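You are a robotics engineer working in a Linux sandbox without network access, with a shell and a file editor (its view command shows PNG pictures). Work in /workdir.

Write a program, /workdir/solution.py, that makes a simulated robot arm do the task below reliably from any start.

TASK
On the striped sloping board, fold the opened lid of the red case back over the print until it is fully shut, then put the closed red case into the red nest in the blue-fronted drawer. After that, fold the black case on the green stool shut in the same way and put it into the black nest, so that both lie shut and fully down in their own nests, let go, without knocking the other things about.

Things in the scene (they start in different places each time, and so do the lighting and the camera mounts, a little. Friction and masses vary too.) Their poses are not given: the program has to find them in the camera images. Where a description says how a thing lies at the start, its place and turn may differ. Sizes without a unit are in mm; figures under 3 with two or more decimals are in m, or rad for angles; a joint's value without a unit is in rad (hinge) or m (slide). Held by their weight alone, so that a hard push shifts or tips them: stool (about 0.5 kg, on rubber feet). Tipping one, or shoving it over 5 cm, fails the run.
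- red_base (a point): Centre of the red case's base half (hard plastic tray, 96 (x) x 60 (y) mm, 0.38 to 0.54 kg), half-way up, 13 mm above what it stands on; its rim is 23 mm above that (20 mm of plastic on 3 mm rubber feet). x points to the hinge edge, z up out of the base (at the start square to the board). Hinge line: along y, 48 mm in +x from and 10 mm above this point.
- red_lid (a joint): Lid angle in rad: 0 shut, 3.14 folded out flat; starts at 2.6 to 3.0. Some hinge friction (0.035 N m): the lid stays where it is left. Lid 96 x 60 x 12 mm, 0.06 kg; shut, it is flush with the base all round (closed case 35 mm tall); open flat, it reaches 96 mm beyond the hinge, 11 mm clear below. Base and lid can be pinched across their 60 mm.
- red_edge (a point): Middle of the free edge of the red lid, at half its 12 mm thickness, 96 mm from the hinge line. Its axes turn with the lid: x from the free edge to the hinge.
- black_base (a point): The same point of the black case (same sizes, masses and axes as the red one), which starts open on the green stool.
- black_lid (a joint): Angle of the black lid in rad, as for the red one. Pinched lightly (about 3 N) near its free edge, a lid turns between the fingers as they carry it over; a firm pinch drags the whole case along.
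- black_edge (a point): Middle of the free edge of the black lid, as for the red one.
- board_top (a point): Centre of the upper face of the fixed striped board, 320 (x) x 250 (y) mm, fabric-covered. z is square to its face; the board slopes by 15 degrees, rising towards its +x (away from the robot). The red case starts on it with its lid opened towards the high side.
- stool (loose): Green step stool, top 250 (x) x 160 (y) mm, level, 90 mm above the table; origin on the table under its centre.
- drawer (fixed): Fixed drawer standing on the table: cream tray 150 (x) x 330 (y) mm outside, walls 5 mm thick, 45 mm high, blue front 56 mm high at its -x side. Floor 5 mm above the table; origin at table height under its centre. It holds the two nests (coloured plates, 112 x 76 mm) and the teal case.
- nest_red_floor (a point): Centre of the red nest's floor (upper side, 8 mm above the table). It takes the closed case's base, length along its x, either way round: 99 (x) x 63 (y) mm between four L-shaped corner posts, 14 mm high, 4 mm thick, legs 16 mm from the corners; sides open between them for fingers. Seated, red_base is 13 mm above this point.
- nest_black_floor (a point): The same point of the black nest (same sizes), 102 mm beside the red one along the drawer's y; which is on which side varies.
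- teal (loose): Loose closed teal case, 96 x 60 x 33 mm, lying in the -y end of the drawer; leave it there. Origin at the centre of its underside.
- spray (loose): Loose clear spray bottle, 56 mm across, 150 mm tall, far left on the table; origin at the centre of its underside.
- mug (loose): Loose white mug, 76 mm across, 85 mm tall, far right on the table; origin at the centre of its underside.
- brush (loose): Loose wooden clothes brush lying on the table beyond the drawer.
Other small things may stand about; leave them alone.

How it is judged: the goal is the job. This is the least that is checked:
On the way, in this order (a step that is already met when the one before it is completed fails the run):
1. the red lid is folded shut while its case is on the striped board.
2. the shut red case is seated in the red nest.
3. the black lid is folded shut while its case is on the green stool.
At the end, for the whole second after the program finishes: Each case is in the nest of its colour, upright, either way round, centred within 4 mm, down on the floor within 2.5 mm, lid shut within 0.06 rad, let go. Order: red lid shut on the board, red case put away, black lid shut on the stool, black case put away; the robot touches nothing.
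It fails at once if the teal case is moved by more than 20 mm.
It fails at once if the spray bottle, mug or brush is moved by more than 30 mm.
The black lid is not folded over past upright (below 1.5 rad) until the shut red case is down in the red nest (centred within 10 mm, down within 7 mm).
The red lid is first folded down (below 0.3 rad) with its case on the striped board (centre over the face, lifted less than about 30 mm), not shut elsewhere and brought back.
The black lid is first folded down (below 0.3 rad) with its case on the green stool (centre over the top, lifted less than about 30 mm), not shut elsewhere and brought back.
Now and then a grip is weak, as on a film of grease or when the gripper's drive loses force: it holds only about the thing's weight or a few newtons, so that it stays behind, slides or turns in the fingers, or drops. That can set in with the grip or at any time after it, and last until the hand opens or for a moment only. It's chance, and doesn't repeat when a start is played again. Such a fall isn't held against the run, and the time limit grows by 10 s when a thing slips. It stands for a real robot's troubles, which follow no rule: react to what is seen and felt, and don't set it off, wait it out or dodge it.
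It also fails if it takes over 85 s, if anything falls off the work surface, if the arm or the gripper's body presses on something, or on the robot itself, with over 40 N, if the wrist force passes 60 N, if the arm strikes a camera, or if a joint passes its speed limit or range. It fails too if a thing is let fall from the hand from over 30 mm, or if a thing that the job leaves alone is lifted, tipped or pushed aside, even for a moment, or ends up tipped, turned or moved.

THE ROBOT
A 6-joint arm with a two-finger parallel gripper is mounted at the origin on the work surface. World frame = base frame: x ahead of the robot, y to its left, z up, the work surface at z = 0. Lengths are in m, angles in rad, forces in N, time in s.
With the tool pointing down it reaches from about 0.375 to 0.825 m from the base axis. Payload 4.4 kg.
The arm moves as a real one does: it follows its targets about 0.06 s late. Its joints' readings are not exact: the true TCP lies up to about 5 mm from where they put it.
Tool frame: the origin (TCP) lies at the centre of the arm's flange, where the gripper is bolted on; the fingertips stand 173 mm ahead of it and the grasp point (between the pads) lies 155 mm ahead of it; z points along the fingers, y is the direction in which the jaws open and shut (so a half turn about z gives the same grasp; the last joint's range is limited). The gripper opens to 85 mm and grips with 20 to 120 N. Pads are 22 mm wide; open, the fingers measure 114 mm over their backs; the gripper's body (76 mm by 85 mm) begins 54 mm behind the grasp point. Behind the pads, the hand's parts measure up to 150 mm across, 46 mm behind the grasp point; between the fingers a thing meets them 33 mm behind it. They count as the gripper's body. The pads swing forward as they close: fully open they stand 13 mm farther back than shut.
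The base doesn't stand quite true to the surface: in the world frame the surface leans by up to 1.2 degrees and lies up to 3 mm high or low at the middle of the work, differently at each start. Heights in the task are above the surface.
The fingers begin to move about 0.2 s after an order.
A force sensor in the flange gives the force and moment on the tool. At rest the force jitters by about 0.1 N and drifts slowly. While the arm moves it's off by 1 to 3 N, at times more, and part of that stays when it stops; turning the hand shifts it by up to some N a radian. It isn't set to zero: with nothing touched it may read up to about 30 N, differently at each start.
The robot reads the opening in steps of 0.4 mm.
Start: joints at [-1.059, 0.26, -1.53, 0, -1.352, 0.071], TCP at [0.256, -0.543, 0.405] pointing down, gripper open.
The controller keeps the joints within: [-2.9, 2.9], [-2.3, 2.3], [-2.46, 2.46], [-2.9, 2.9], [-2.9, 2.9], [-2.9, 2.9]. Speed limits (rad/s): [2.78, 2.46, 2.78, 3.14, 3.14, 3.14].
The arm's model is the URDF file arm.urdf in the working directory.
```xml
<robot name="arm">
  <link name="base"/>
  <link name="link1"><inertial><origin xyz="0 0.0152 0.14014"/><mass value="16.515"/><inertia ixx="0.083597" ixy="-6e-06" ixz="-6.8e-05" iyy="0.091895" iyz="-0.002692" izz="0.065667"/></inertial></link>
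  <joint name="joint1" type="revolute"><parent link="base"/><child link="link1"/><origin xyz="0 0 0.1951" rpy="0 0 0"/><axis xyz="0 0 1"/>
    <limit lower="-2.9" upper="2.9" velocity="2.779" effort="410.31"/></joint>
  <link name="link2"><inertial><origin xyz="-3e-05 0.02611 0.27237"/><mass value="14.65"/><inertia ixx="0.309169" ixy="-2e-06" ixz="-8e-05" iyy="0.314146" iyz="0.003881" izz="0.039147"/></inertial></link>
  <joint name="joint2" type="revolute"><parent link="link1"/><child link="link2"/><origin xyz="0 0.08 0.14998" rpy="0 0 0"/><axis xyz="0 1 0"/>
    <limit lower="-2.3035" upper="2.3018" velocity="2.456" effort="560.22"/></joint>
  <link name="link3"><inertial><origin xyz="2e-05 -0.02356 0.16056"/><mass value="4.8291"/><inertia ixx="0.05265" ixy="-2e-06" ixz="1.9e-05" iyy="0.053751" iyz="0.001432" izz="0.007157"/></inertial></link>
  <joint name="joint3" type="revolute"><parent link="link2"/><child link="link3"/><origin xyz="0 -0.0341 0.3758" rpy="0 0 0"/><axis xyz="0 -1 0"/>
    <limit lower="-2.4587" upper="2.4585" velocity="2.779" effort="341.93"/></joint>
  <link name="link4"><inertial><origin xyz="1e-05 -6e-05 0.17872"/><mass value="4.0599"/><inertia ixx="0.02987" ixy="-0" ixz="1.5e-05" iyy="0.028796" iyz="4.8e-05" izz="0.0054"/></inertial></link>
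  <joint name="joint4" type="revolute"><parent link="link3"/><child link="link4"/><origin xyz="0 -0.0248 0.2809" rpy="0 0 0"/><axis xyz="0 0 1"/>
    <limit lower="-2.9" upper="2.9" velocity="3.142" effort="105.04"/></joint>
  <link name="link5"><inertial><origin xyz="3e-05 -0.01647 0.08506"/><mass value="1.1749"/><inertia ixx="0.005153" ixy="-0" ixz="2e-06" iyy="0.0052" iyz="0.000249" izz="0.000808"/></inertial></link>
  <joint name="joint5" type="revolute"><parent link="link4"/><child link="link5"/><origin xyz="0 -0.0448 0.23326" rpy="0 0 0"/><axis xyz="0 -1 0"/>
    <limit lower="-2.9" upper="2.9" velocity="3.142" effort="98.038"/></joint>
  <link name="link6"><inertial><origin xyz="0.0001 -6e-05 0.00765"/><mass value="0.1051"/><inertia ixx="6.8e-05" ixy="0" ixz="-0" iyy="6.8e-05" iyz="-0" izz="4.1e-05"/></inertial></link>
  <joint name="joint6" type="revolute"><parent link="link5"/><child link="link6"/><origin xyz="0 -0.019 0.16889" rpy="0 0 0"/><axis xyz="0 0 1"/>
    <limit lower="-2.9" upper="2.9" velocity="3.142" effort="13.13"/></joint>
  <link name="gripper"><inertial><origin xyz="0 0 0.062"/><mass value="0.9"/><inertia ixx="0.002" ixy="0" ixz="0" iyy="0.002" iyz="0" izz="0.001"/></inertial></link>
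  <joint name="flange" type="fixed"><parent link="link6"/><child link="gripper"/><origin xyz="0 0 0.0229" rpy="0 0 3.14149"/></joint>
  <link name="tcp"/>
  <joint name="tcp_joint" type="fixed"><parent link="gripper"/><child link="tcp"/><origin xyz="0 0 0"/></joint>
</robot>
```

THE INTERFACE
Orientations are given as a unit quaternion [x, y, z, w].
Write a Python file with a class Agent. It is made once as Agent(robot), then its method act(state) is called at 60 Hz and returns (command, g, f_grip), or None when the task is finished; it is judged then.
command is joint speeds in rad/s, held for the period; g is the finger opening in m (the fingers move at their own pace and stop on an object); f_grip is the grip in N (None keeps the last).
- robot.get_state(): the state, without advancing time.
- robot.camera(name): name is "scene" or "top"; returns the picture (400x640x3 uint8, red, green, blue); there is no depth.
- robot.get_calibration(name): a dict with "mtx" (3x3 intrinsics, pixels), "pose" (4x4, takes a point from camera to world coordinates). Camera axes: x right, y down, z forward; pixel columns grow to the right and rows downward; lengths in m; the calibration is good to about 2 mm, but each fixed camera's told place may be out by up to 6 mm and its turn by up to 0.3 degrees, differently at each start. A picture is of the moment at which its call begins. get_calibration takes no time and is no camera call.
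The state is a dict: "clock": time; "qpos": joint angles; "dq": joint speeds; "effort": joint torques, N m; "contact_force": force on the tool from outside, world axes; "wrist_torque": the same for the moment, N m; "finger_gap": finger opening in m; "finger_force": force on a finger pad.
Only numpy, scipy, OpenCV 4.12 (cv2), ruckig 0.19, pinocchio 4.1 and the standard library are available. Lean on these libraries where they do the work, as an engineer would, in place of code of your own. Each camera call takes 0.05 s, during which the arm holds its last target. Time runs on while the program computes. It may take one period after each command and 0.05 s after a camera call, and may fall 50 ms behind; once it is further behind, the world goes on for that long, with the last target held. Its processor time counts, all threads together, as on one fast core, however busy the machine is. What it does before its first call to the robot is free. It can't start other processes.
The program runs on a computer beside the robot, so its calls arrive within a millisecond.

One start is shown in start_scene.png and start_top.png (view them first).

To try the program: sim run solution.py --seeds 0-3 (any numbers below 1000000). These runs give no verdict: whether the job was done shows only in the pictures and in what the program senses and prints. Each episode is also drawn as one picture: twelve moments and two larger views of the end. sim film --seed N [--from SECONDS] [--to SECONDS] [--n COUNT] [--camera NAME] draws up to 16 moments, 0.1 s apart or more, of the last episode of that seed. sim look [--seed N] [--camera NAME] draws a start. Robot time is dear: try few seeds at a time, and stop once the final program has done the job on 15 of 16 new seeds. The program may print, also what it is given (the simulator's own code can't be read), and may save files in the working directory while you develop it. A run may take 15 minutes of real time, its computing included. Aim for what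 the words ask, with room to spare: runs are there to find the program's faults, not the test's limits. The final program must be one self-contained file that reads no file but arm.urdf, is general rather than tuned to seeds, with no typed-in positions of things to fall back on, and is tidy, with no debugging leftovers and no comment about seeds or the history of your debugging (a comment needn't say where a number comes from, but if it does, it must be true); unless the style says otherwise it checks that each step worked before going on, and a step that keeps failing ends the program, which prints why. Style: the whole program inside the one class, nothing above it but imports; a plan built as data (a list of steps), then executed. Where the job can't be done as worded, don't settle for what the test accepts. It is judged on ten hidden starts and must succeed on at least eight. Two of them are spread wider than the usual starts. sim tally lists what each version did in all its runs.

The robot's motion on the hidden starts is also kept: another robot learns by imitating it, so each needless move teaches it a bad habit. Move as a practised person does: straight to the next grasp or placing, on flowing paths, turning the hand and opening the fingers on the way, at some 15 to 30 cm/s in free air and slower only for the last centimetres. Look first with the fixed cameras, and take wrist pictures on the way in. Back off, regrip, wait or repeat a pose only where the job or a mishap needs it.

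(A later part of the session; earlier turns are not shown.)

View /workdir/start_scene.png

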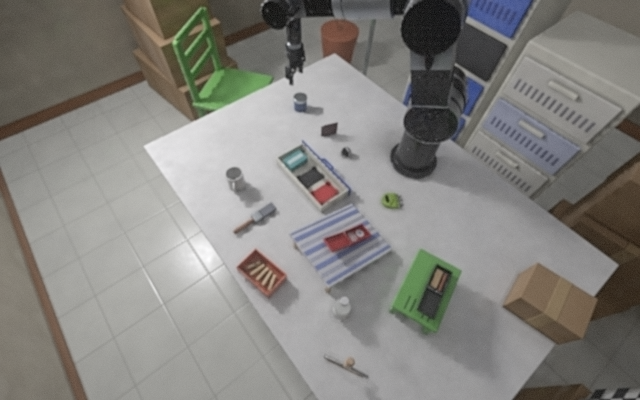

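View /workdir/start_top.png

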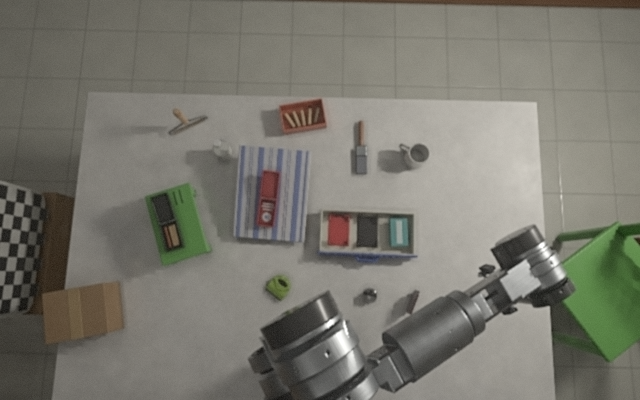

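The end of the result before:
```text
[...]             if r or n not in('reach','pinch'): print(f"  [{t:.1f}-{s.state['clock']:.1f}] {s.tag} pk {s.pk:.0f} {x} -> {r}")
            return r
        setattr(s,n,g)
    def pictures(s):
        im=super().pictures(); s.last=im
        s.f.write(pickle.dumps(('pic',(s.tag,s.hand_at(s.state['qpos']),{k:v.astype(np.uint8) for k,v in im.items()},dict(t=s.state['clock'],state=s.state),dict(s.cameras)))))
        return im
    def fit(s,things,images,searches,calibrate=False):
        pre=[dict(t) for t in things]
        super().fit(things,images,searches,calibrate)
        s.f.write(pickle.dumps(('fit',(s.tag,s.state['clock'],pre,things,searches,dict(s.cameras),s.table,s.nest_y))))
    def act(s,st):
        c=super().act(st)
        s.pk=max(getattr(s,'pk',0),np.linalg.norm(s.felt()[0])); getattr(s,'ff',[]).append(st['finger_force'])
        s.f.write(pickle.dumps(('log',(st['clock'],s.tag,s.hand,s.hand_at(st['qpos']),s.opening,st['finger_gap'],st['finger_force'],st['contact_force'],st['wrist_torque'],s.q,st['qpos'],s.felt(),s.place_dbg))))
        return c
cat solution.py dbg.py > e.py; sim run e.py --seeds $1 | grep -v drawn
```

```bash
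cd /workdir && cat -n solution.py | sed -n 655,720p; cat pl.py rl.py ov.py sn.py common.py ed.py; sim tally | tail -20
```

```text
   655	        pattern = [("red", 1.5, 0.04, 0, 0.176, 0.06), ("red", -1, 0.04, 0, 0.21, 0.09), ("blue", 1, 0.04, 0, 0.2, 0.2)]
   656	        _, x, y, yaw = self.match(masks, pattern, range(-54, 55, 6), self.blobs(masks["red"], 3), 0.075)
   657	        self.cases["red"] = {"pose": self.stand_on_board(images, np.array([x, y, height]), yaw), "lid": 2.8,
   658	                             "boxes": self.case_boxes("red"), "spread": (0.02, 0.02, 0.03, 0, 0, 0.2, 0.2)}
   659	
   660	        pattern = [("tan", 1, 0, 0, 0.08, 0.045), ("black", 0.7, 0, 0, 0.096, 0.06),
   661	                   ("black", 1, 0.093, 0, 0.09, 0.06), ("green", -1, 0.045, 0, 0.186, 0.06)]
   662	        _, x, y, yaw = self.match(masks, pattern, range(0, 360, 8), self.blobs(masks["green"], 1), 0.12)
   663	        self.cases["black"] = {"pose": self.pose((x, y, self.STOOL_TOP), (0, 0, yaw)), "lid": 2.8,
   664	                               "boxes": self.case_boxes("black"), "spread": (0.02, 0.02, 0, 0, 0, 0.2, 0.2)}
   665	
   666	        things = {"drawer": self.drawer, "red case": self.cases["red"], "black case": self.cases["black"]}
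   667	        self.fit(list(things.values()), images, (6, 4, 2.5, 1.5), calibrate=True)
   668	        self.starts = {colour: dict(case) for colour, case in self.cases.items()}
   669	        missing = [name for name, thing in things.items() if thing["seen"] < 0.45]
   670	        return f"not found in the pictures: {', '.join(missing)}" if missing else None
   671	
   672	    def stand_on_board(self, images, seen, yaw):
   673	        """First guess of the red case's pose: the scene camera gives its height, the stripes the board's heading."""
   674	        eye = self.cameras["top"][1][:3, 3]
   675	
   676	        def rim_frame(height, heading):
   677	            point = eye + (seen - eye) * (eye[2] - height) / (eye[2] - seen[2])
   678	            return self.pose(point, (0, 0, heading)) @ self.pose(turn=(0, -self.SLOPE, 0))
   679	
   680	        u, v = np.meshgrid(np.arange(-0.045, 0.13, 0.005), np.arange(-0.028, 0.029, 0.004))
   681	        face = np.stack([u, v, 0.3 * np.maximum(u - self.LENGTH / 2, 0)], -1)
   682	        redness = images["scene"][..., 0] - images["scene"][..., 1]
   683	        height = max(np.arange(0.03, 0.22, 0.004), key=lambda h: self.sample(
   684	            redness, self.project("scene", self.apply(rim_frame(h, yaw), face))).mean())
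   685	
   686	        u, v = np.meshgrid(np.arange(-0.11, 0.15, 0.005), np.arange(-0.1, 0.1, 0.003))
   687	        cloth = np.stack([u, v, np.full_like(u, -self.RIM)], -1)
   688	        blueness = np.maximum(images["top"][..., 2] - images["top"][..., 0], 0)
   689	        heading = max(np.radians(np.arange(-45, 46)), key=lambda a: self.sample(
   690	            blueness, self.project("top", self.apply(rim_frame(height, a), cloth))).mean(1).var())
   691	        return rim_frame(height, heading) @ self.pose((0, 0, -self.RIM), (0, 0, yaw - heading))
   692	
   693	    def corners(self, thing):
   694	        """The corners of each of a thing's boxes, in the world."""
   695	        frames = self.frames(thing)
   696	        return [self.apply(frames[on_lid], np.where(self.CORNERS, high, low)) for _, on_lid, low, high in thing["boxes"]]
   697	
   698	    def silhouette(self, name, boxes, origin, shape):
   699	        """Mask of the pixels that some boxes, given by their corners, cover in a window of a camera's picture."""
   700	        mask = np.zeros(shape, np.uint8)
   701	        for pixels in ((self.project(name, np.array(boxes)) - origin) * 16).astype(np.int32):
   702	            cv2.fillConvexPoly(mask, cv2.convexHull(pixels), 1, shift=4)
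   703	        return mask
   704	
   705	    def evidence(self, colour, name, image):
   706	        """Per pixel, positive where the case seems to be, negative where it seems not to be, else zero."""
   707	        def likeness(picture):
   708	            masks = self.colour_masks(picture, self.table_grey(name, picture))
   709	            mask = masks["red"] if colour == "red" else self.ramp(masks["black"], 0.45, 0.85) + masks["tan"] * at_start
   710	            return cv2.morphologyEx(np.minimum(mask, 1), cv2.MORPH_CLOSE, np.ones((5, 5)))
   711	
   712	        shape = image.shape[:2]
   713	        at_start = cv2.dilate(self.silhouette(name, self.corners(self.starts[colour]), 0, shape), np.ones((5, 5)))
   714	        arm = [self.apply(frame, np.where(self.CORNERS, high, low)) for frame, low, high in self.arm_boxes()]
   715	        changed = self.ramp(cv2.blur(abs(image - self.background[name]).max(2), (3, 3)), 12, 30)
   716	        was_alike = likeness(self.background[name]) * (1 - at_start) * (1 - changed)
   717	        seems = likeness(image) * (1 - 0.65 * was_alike) + 0.25 * changed
   718	        return ((np.minimum(seems, 1) - 0.35) * (1 - self.silhouette(name, arm, 0, shape))).astype(np.float32)
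   719	
   720	    def relocate(self, colour, images, near):
import pickle,sys,numpy as np
np.set_printoptions(precision=2,suppress=True,linewidth=200,floatmode='fixed',sign=' ')
from common import rd; L=rd(sys.argv[1])['log']
step=int(sys.argv[2]); t0=float(sys.argv[3]) if len(sys.argv)>3 else 0; t1=float(sys.argv[4]) if len(sys.argv)>4 else 1e9
F0=L[0][7];M0=L[0][8]
for i in range(4,len(L),step):
  r=L[i]
  if t0<=r[0]<=t1: print(f"{r[0]:.2f} {r[1]:6s}",r[2][:3,3]*1e3,(r[3]-0.5*(L[i-3][2]+L[i-3][2]))[:3,3]*1e3,f"g {r[4]*1e3:.2f} {r[5]*1e3:.1f} ff {r[6]:.1f}",r[11][0],r[11][1],r[12]*1e3 if "seat" in r[1] else "")
# offline relocation test on logged pictures: log tag colour
import sys,time,copy
from common import *
from solution import Agent
np.set_printoptions(precision=1,suppress=True,linewidth=200)
def agent(f):
    o=rd(f); p0=o['pic'][0]
    class R:
        def camera(s,n): return p0[2][n]
        def get_calibration(s,n): return dict(mtx=p0[4][n][0],pose=p0[4][n][1])
        def get_state(s): return p0[3]['state']
    a=Agent(R()); a.survey(); return a,o
def tile(a,th,im,S=4,W=40):
    o=[]
    for n in a.CAMERAS:
        c=a.project(n,a.apply(th['pose'],[0,0,0.02])).astype(int)
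        pad=cv2.copyMakeBorder(im[n],W,W,W,W,0)
        cr=cv2.resize(pad[c[1]:c[1]+2*W,c[0]:c[0]+2*W],None,fx=S,fy=S,interpolation=cv2.INTER_CUBIC)*1.2
        e=a.find_edges(th,n,im[n].astype(np.float32),1.5)
        for p,ok in zip((a.project(n,e['world'])-c+W+0.5)*S-0.5,e['close']): cv2.circle(cr,tuple(np.round(p).astype(int)),1,(255,255,0) if ok else (0,0,255),-1)
        o.append(cr)
    return np.vstack(o)
if __name__=='__main__':
  T=[]
  for spec in sys.argv[1:]:
    f,tag,col=spec.split(':'); a,o=agent(f)
    for p in [p for p in o['pic'] if p[0]==tag]:
        a.state=p[3]['state']
        prev=[r for r in o['log'] if r[0]<p[3]['t'] and r[1]!=tag]
        if tag.startswith('check'): a.cases[col]['pose']=a.nest(col)
        elif prev: a.cases[col]['pose']=a.pose(prev[-1][2][:3,3])
        t=time.process_time(); a.relocate(col,{k:v.astype(np.float32) for k,v in p[2].items()},a.cases[col]['pose'][:2,3]); t=time.process_time()-t
        c=a.cases[col]; print(spec,f"{t:.1f}s seen {c['seen']:.2f} lid {c['lid']:.2f}",c['pose'][:3,3]*1e3,'start',a.starts[col]['pose'][:3,3]*1e3,round(a.starts[col]['lid'],2),'tilt',np.degrees(c['pose'][:2,2]),'nest',(np.linalg.inv(a.nest(col))@c['pose'])[:3,3]*1e3,a.seated(col))
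        T.append(tile(a,c,p[2]))
  while len(T)>6 and len(T)%6: T.append(T[0]*0)
  save('t.png',np.vstack([np.hstack(T[i:i+6]) for i in range(0,len(T),6)]))
# overlay of fits for a log
from common import *
from solution import Agent
import sys
def tiles(f,S=6,W=28):
    f=find(f)
    a=Agent.__new__(Agent); out=[]; im=None
    with open(f,'rb') as h:
        while 1:
            try: k,v=pickle.load(h)
            except Exception: break
            if k=='pic': im=v[2]
            if k=='fit' and len(v[3])==1:
                a.cameras=v[5]; th=v[3][0]; o=[]
                for n in a.CAMERAS:
                    c=a.project(n,a.apply(th['pose'],[0,0,0.02])).astype(int)
                    pad=cv2.copyMakeBorder(im[n],W,W,W,W,0)
                    cr=cv2.resize(pad[c[1]:c[1]+2*W,c[0]:c[0]+2*W],None,fx=S,fy=S,interpolation=cv2.INTER_CUBIC)*1.2
                    e=a.find_edges(th,n,im[n].astype(np.float32),1.5)
                    for p,ok in zip((a.project(n,e['world'])-c+W+0.5)*S-0.5,e['close']): cv2.circle(cr,tuple(np.round(p).astype(int)),1,(255,255,0) if ok else (0,0,255),-1)
                    o.append(cr)
                t=np.vstack(o); cv2.putText(t,f'{v[0]} {v[1]:.1f}',(5,20),0,0.6,(0,255,0),2); out.append(t)
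    return out
T=sum((tiles(f) for f in sys.argv[1:]),[])
while len(T)>6 and len(T)%6: T.append(T[0]*0)
save('t.png',np.vstack([np.hstack(T[i:i+6]) for i in range(0,len(T),6)]))
# show logged pictures: log:tagprefix ... centred on last fitted case
from common import *
from solution import Agent
from rl import tile
import sys
a=Agent.__new__(Agent); T=[]
for spec in sys.argv[1:]:
  f,*tags=spec.split(':'); last={}
  with open(find(f),'rb') as h:
    while 1:
        try: k,v=pickle.load(h)
        except Exception: break
        if k=='pic': im=v[2]
        if k=='fit' and len(v[3])==1 and any(v[0].startswith(t) for t in tags):
            a.cameras=v[5]; t=tile(a,v[3][0],im,S=6,W=26); cv2.putText(t,f'{f[-3:]} {v[0]} {v[1]:.1f}',(5,20),0,0.6,(0,255,0),2); last[v[1]]=t
  T+=last.values()
while len(T)>6 and len(T)%6: T.append(T[0]*0)
save('t.png',np.vstack([np.hstack(T[i:i+6]) for i in range(0,len(T),6)]))
import numpy as np, cv2, pickle, glob
def load():
    return [pickle.load(open(f,'rb')) for f in sorted(glob.glob('data/c*.pkl'))]
def proj(cal,P):
    T=np.linalg.inv(cal['pose']); p=P@T[:3,:3].T+T[:3,3]; u=p@cal['mtx'].T; return u[...,:2]/u[...,2:]
def ortho(img,cal,x0,x1,y0,y1,z,res):
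    X,Y=np.meshgrid(np.arange(x1,x0,-res),np.arange(y1,y0,-res),indexing='ij')
    uv=proj(cal,np.stack([X,Y,0*X+z],-1)).astype(np.float32)
    return cv2.remap(img,uv[...,0],uv[...,1],cv2.INTER_CUBIC)
def save(n,im): cv2.imwrite(n,np.clip(im,0,255).astype(np.uint8)[...,::-1])
def rd(f):
    if isinstance(f,int) or f.lstrip('-').isdigit(): f=sorted(glob.glob('logs/*.pkl'))[int(f)]
    o={'log':[],'pic':[]}
    with open(f,'rb') as h:
        while 1:
            try: k,v=pickle.load(h)
            except Exception: break
            o.setdefault(k,[]).append(v)
    return o
def find(f):
    f=str(f)
    return sorted(glob.glob('logs/*.pkl'))[int(f)] if f.startswith('-') else glob.glob(f'logs/*{f}.pkl')[0]
_rd=rd
def rd(f): return _rd(find(f))
def sub(s,a,b,new):
    i=s.index(a); j=s.index(b,i+1); return s[:i]+new+s[j:]
def rep(s,a,b):
    assert a in s,a
    return s.replace(a,b)
version 1, cap.py: 24 runs, on seeds 0-23; peak wrist force 0 N, highest fall 0 mm, largest shift of a thing to be left alone 0 mm
version 2, e.py: 1 runs, on seeds 0; peak wrist force 3 N, highest fall 0 mm, largest shift of a thing to be left alone 0 mm
version 3, e.py: 1 runs, on seeds 0; peak wrist force 68 N, highest fall 0 mm, largest shift of a thing to be left alone 0 mm
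version 4, e.py: 1 runs, on seeds 0; peak wrist force 4 N, highest fall 0 mm, largest shift of a thing to be left alone 0 mm
version 5, ident.py: 1 runs, on seeds 1; peak wrist force 2 N, highest fall 0 mm, largest shift of a thing to be left alone 0 mm
version 6, e.py: 1 runs, on seeds 0; peak wrist force 12 N, highest fall 0 mm, largest shift of a thing to be left alone 0 mm
version 7, e.py: 1 runs, on seeds 0; peak wrist force 32 N, highest fall 1 mm, largest shift of a thing to be left alone 0 mm
version 8, e.py: 1 runs, on seeds 1; peak wrist force 49 N, highest fall 0 mm, largest shift of a thing to be left alone 0 mm
version 9, e.py: 3 runs, on seeds 1-3; peak wrist force 44 N, highest fall 0 mm, largest shift of a thing to be left alone 6 mm
version 10, e.py: 4 runs, on seeds 1-4; peak wrist force 21 N, highest fall 0 mm, largest shift of a thing to be left alone 0 mm
version 11, e.py: 4 runs, on seeds 1-4; peak wrist force 30 N, highest fall 105 mm, largest shift of a thing to be left alone 0 mm
version 12, e.py: 6 runs, on seeds 3-8; peak wrist force 72 N, highest fall 4 mm, largest shift of a thing to be left alone 0 mm
The program as it stands hasn't run.
```

```bash
cd /workdir && python -c "
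from common import *
for f in ['253118','530262']:
  L=rd(f)['log']; t=None
  for r in L:
    if r[1]!=t: print(r[1],round(r[0],1),end=' | '); t=r[1]
  print()
"; python pl.py 253118 4 20 27 | grep fold | tail -45
```

```text
reachr 0.0 | pinchr 4.2 | foldr 4.8 | graspr 9.3 | carryr 10.2 | seatr 12.5 | reachb 16.2 | checkr 20.3 | pinchb 20.3 | foldb 21.0 | take_stockb 23.9 | graspb 26.6 | carryb 30.0 | seatb 33.0 | take_stockb 37.2 | graspb 39.7 | 
reachr 0.0 | pinchr 4.3 | foldr 4.9 | take_stockr 7.1 | reachr 9.4 | pinchr 12.8 | foldr 13.5 | graspr 17.9 | carryr 18.8 | seatr 20.8 | reachb 24.4 | checkr 27.9 | pinchb 27.9 | foldb 28.6 | graspb 32.0 | carryb 33.0 | seatb 36.4 | checkb 41.4 | 
21.07 foldb  [ 365.60  270.35  130.10] [ 0.44  0.74  0.46] g 59.90 60.0 ff 4.8 [-1.94 -0.17 -0.44] [ 0.10  0.38  0.21] 
21.13 foldb  [ 365.73  270.43  130.82] [ 0.84  0.33  0.52] g 59.90 60.0 ff 4.6 [-2.19  0.59 -0.86] [ 0.13  0.38  0.22] 
21.20 foldb  [ 366.15  270.68  132.89] [ 0.82  0.11  0.12] g 59.90 60.0 ff 4.4 [-0.31  1.19 -1.16] [ 0.26  0.11  0.16] 
21.27 foldb  [ 367.05  271.21  136.73] [ 0.04 -0.58 -0.60] g 59.90 60.0 ff 4.3 [ 0.99  0.86 -2.34] [ 0.23 -0.12  0.03] 
21.33 foldb  [ 368.61  272.14  142.19] [-0.34 -0.79 -0.96] g 59.90 60.0 ff 4.3 [-1.34 -1.23 -1.83] [-0.18  0.29 -0.04] 
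21.40 foldb  [ 370.92  273.51  148.65] [-0.38 -0.64 -1.03] g 59.90 60.0 ff 4.4 [-1.66 -1.71 -1.19] [-0.28  0.36 -0.06] 
21.47 foldb  [ 373.81  275.23  155.17] [-0.18 -0.27 -0.87] g 59.90 60.0 ff 4.5 [-1.86 -1.60 -0.71] [-0.27  0.35 -0.04] 
21.53 foldb  [ 377.16  277.22  161.38] [-0.04 -0.00 -0.38] g 59.90 60.0 ff 4.6 [-1.63 -1.96 -0.66] [-0.31  0.33 -0.05] 
21.60 foldb  [ 380.95  279.48  167.24] [-0.10  0.05 -0.02] g 59.90 60.0 ff 4.7 [-1.84 -2.05 -0.74] [-0.33  0.36 -0.05] 
21.67 foldb  [ 385.14  281.97  172.71] [-0.38 -0.14 -0.17] g 59.90 60.0 ff 4.6 [-1.42 -2.05 -0.20] [-0.33  0.38 -0.05] 
21.73 foldb  [ 389.72  284.69  177.75] [-0.72 -0.39 -0.57] g 59.90 60.0 ff 4.4 [-2.12 -2.77 -0.13] [-0.36  0.43 -0.04] 
21.80 foldb  [ 394.64  287.62  182.32] [-0.98 -0.59 -0.91] g 59.90 60.0 ff 4.3 [-2.00 -3.03  0.36] [-0.41  0.43 -0.06] 
21.87 foldb  [ 399.88  290.73  186.40] [-1.12 -0.69 -1.03] g 59.90 60.0 ff 4.6 [-2.45 -2.58  1.53] [-0.40  0.49 -0.04] 
21.93 foldb  [ 405.24  293.92  189.86] [-1.20 -0.74 -0.95] g 59.90 60.0 ff 4.8 [-3.09 -1.98  1.66] [-0.39  0.58 -0.04] 
22.00 foldb  [ 410.19  296.87  192.45] [-1.14 -0.69 -0.69] g 59.90 60.0 ff 5.0 [-3.02 -2.49  3.22] [-0.51  0.62 -0.03] 
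22.07 foldb  [ 415.42  299.98  194.14] [-1.02 -0.63 -0.37] g 59.90 60.0 ff 5.1 [-3.14 -4.18  4.64] [-0.61  0.61 -0.03] 
22.13 foldb  [ 421.26  303.45  195.47] [-1.26 -0.81 -0.15] g 59.90 60.0 ff 5.3 [-3.30 -4.60  5.53] [-0.72  0.64 -0.02] 
22.20 foldb  [ 427.14  306.95  196.25] [-1.30 -0.82  0.13] g 59.90 60.0 ff 5.4 [-3.01 -3.58  6.53] [-0.67  0.56 -0.00] 
22.27 foldb  [ 432.93  310.39  196.48] [-1.11 -0.69  0.44] g 59.90 60.0 ff 5.6 [-2.33 -4.18  6.75] [-0.66  0.50 -0.00] 
22.33 foldb  [ 438.69  313.82  196.17] [-1.00 -0.62  0.64] g 59.90 60.0 ff 5.8 [-1.97 -3.73  8.01] [-0.60  0.47  0.01] 
22.40 foldb  [ 444.45  317.24  195.43] [-0.93 -0.58  0.81] g 59.90 60.0 ff 5.9 [-1.68 -3.29  8.08] [-0.51  0.42  0.01] 
22.47 foldb  [ 450.16  320.64  194.11] [-0.88 -0.54  0.98] g 59.90 60.0 ff 5.5 [-0.90 -2.90  7.31] [-0.42  0.31  0.02] 
22.53 foldb  [ 455.80  323.99  192.15] [-0.92 -0.56  1.23] g 59.90 60.0 ff 5.4 [-0.66 -2.43  8.00] [-0.36  0.21  0.03] 
22.60 foldb  [ 461.23  327.22  189.99] [-1.20 -0.81  1.41] g 59.90 60.0 ff 5.6 [-0.02 -2.35  8.65] [-0.30  0.12  0.02] 
22.67 foldb  [ 466.08  330.11  187.36] [-0.86 -0.55  1.40] g 59.90 60.0 ff 4.9 [ 0.86 -1.71  6.64] [-0.23  0.02  0.01] 
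22.73 foldb  [ 471.04  333.06  184.64] [-0.66 -0.47  1.43] g 59.90 60.0 ff 4.5 [ 1.26 -1.92  6.45] [-0.26 -0.11  0.02] 
22.80 foldb  [ 476.24  336.15  181.12] [-0.81 -0.54  1.53] g 59.90 60.0 ff 4.1 [ 1.56 -1.22  5.59] [-0.22 -0.13  0.03] 
22.87 foldb  [ 481.25  339.13  177.02] [-0.75 -0.51  1.79] g 59.90 60.0 ff 3.7 [ 1.50 -0.56  5.17] [-0.21 -0.23  0.03] 
22.93 foldb  [ 485.97  341.94  172.39] [-0.56 -0.38  1.93] g 59.90 60.0 ff 3.5 [ 2.06 -1.30  4.83] [-0.21 -0.31  0.02] 
23.00 foldb  [ 490.35  344.54  167.25] [-0.32 -0.22  1.91] g 59.90 60.0 ff 3.4 [ 2.32 -1.35  4.24] [-0.17 -0.40  0.02] 
23.07 foldb  [ 494.36  346.93  161.63] [-0.37 -0.28  1.83] g 59.90 60.0 ff 3.4 [ 2.90 -0.94  4.13] [-0.17 -0.50  0.04] 
23.13 foldb  [ 497.87  349.02  155.71] [-0.43 -0.32  1.84] g 59.90 60.0 ff 3.6 [ 3.36 -0.46  4.05] [-0.13 -0.56  0.03] 
23.20 foldb  [ 500.62  350.65  150.17] [-0.35 -0.29  1.80] g 59.90 60.0 ff 3.7 [ 4.59 -0.02  4.73] [-0.09 -0.64  0.01] 
23.27 foldb  [ 502.57  351.81  145.50] [-0.04 -0.11  1.66] g 59.90 60.0 ff 3.1 [ 5.76  0.47  5.99] [ 0.05 -0.75  0.03] 
23.33 foldb  [ 503.95  352.63  141.64] [ 0.12  0.01  1.54] g 59.90 60.0 ff 3.1 [ 4.66  0.93  4.35] [ 0.21 -0.58  0.01] 
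23.40 foldb  [ 504.93  353.21  138.49] [ 0.16  0.10  1.40] g 59.90 60.0 ff 3.5 [ 2.95  0.68  3.22] [ 0.14 -0.37  0.05] 
23.47 foldb  [ 505.64  353.64  135.93] [ 0.24  0.19  1.29] g 59.90 60.0 ff 3.7 [ 3.64  0.70  3.45] [ 0.13 -0.44  0.06] 
23.53 foldb  [ 506.17  353.95  133.79] [ 0.28  0.21  1.35] g 59.90 60.0 ff 4.7 [ 4.34  0.36  4.82] [ 0.06 -0.49  0.06] 
23.60 foldb  [ 506.62  354.22  132.15] [ 0.46  0.15  1.74] g 59.90 60.0 ff 9.1 [ 6.88 -6.21 15.36] [-1.16 -0.87  0.09] 
23.67 foldb  [ 507.02  354.45  130.33] [ 0.70  0.08  1.95] g 59.90 60.0 ff 7.0 [ 2.88 -3.62  8.81] [-0.53 -0.26  0.14] 
23.73 foldb  [ 507.37  354.67  128.56] [ 0.96  0.22  2.20] g 59.90 60.0 ff 8.5 [ 6.92 -4.63 13.88] [-0.81 -0.95  0.13] 
23.80 foldb  [ 507.69  354.85  126.70] [ 1.28  0.35  2.39] g 59.90 60.0 ff 10.0 [ 8.76 -5.22 17.32] [-0.97 -1.25  0.11] 
23.87 foldb  [ 508.20  355.05  126.55] [ 1.69  0.44  2.69] g 59.90 60.0 ff 11.4 [ 9.01 -2.80 20.50] [-0.60 -1.30  0.06] 
23.93 foldb  [ 509.44  355.33  131.90] [ 1.36  0.36  0.49] g 59.90 60.0 ff 11.3 [ 3.48 -1.52  8.37] [-0.31 -0.43  0.04]
```

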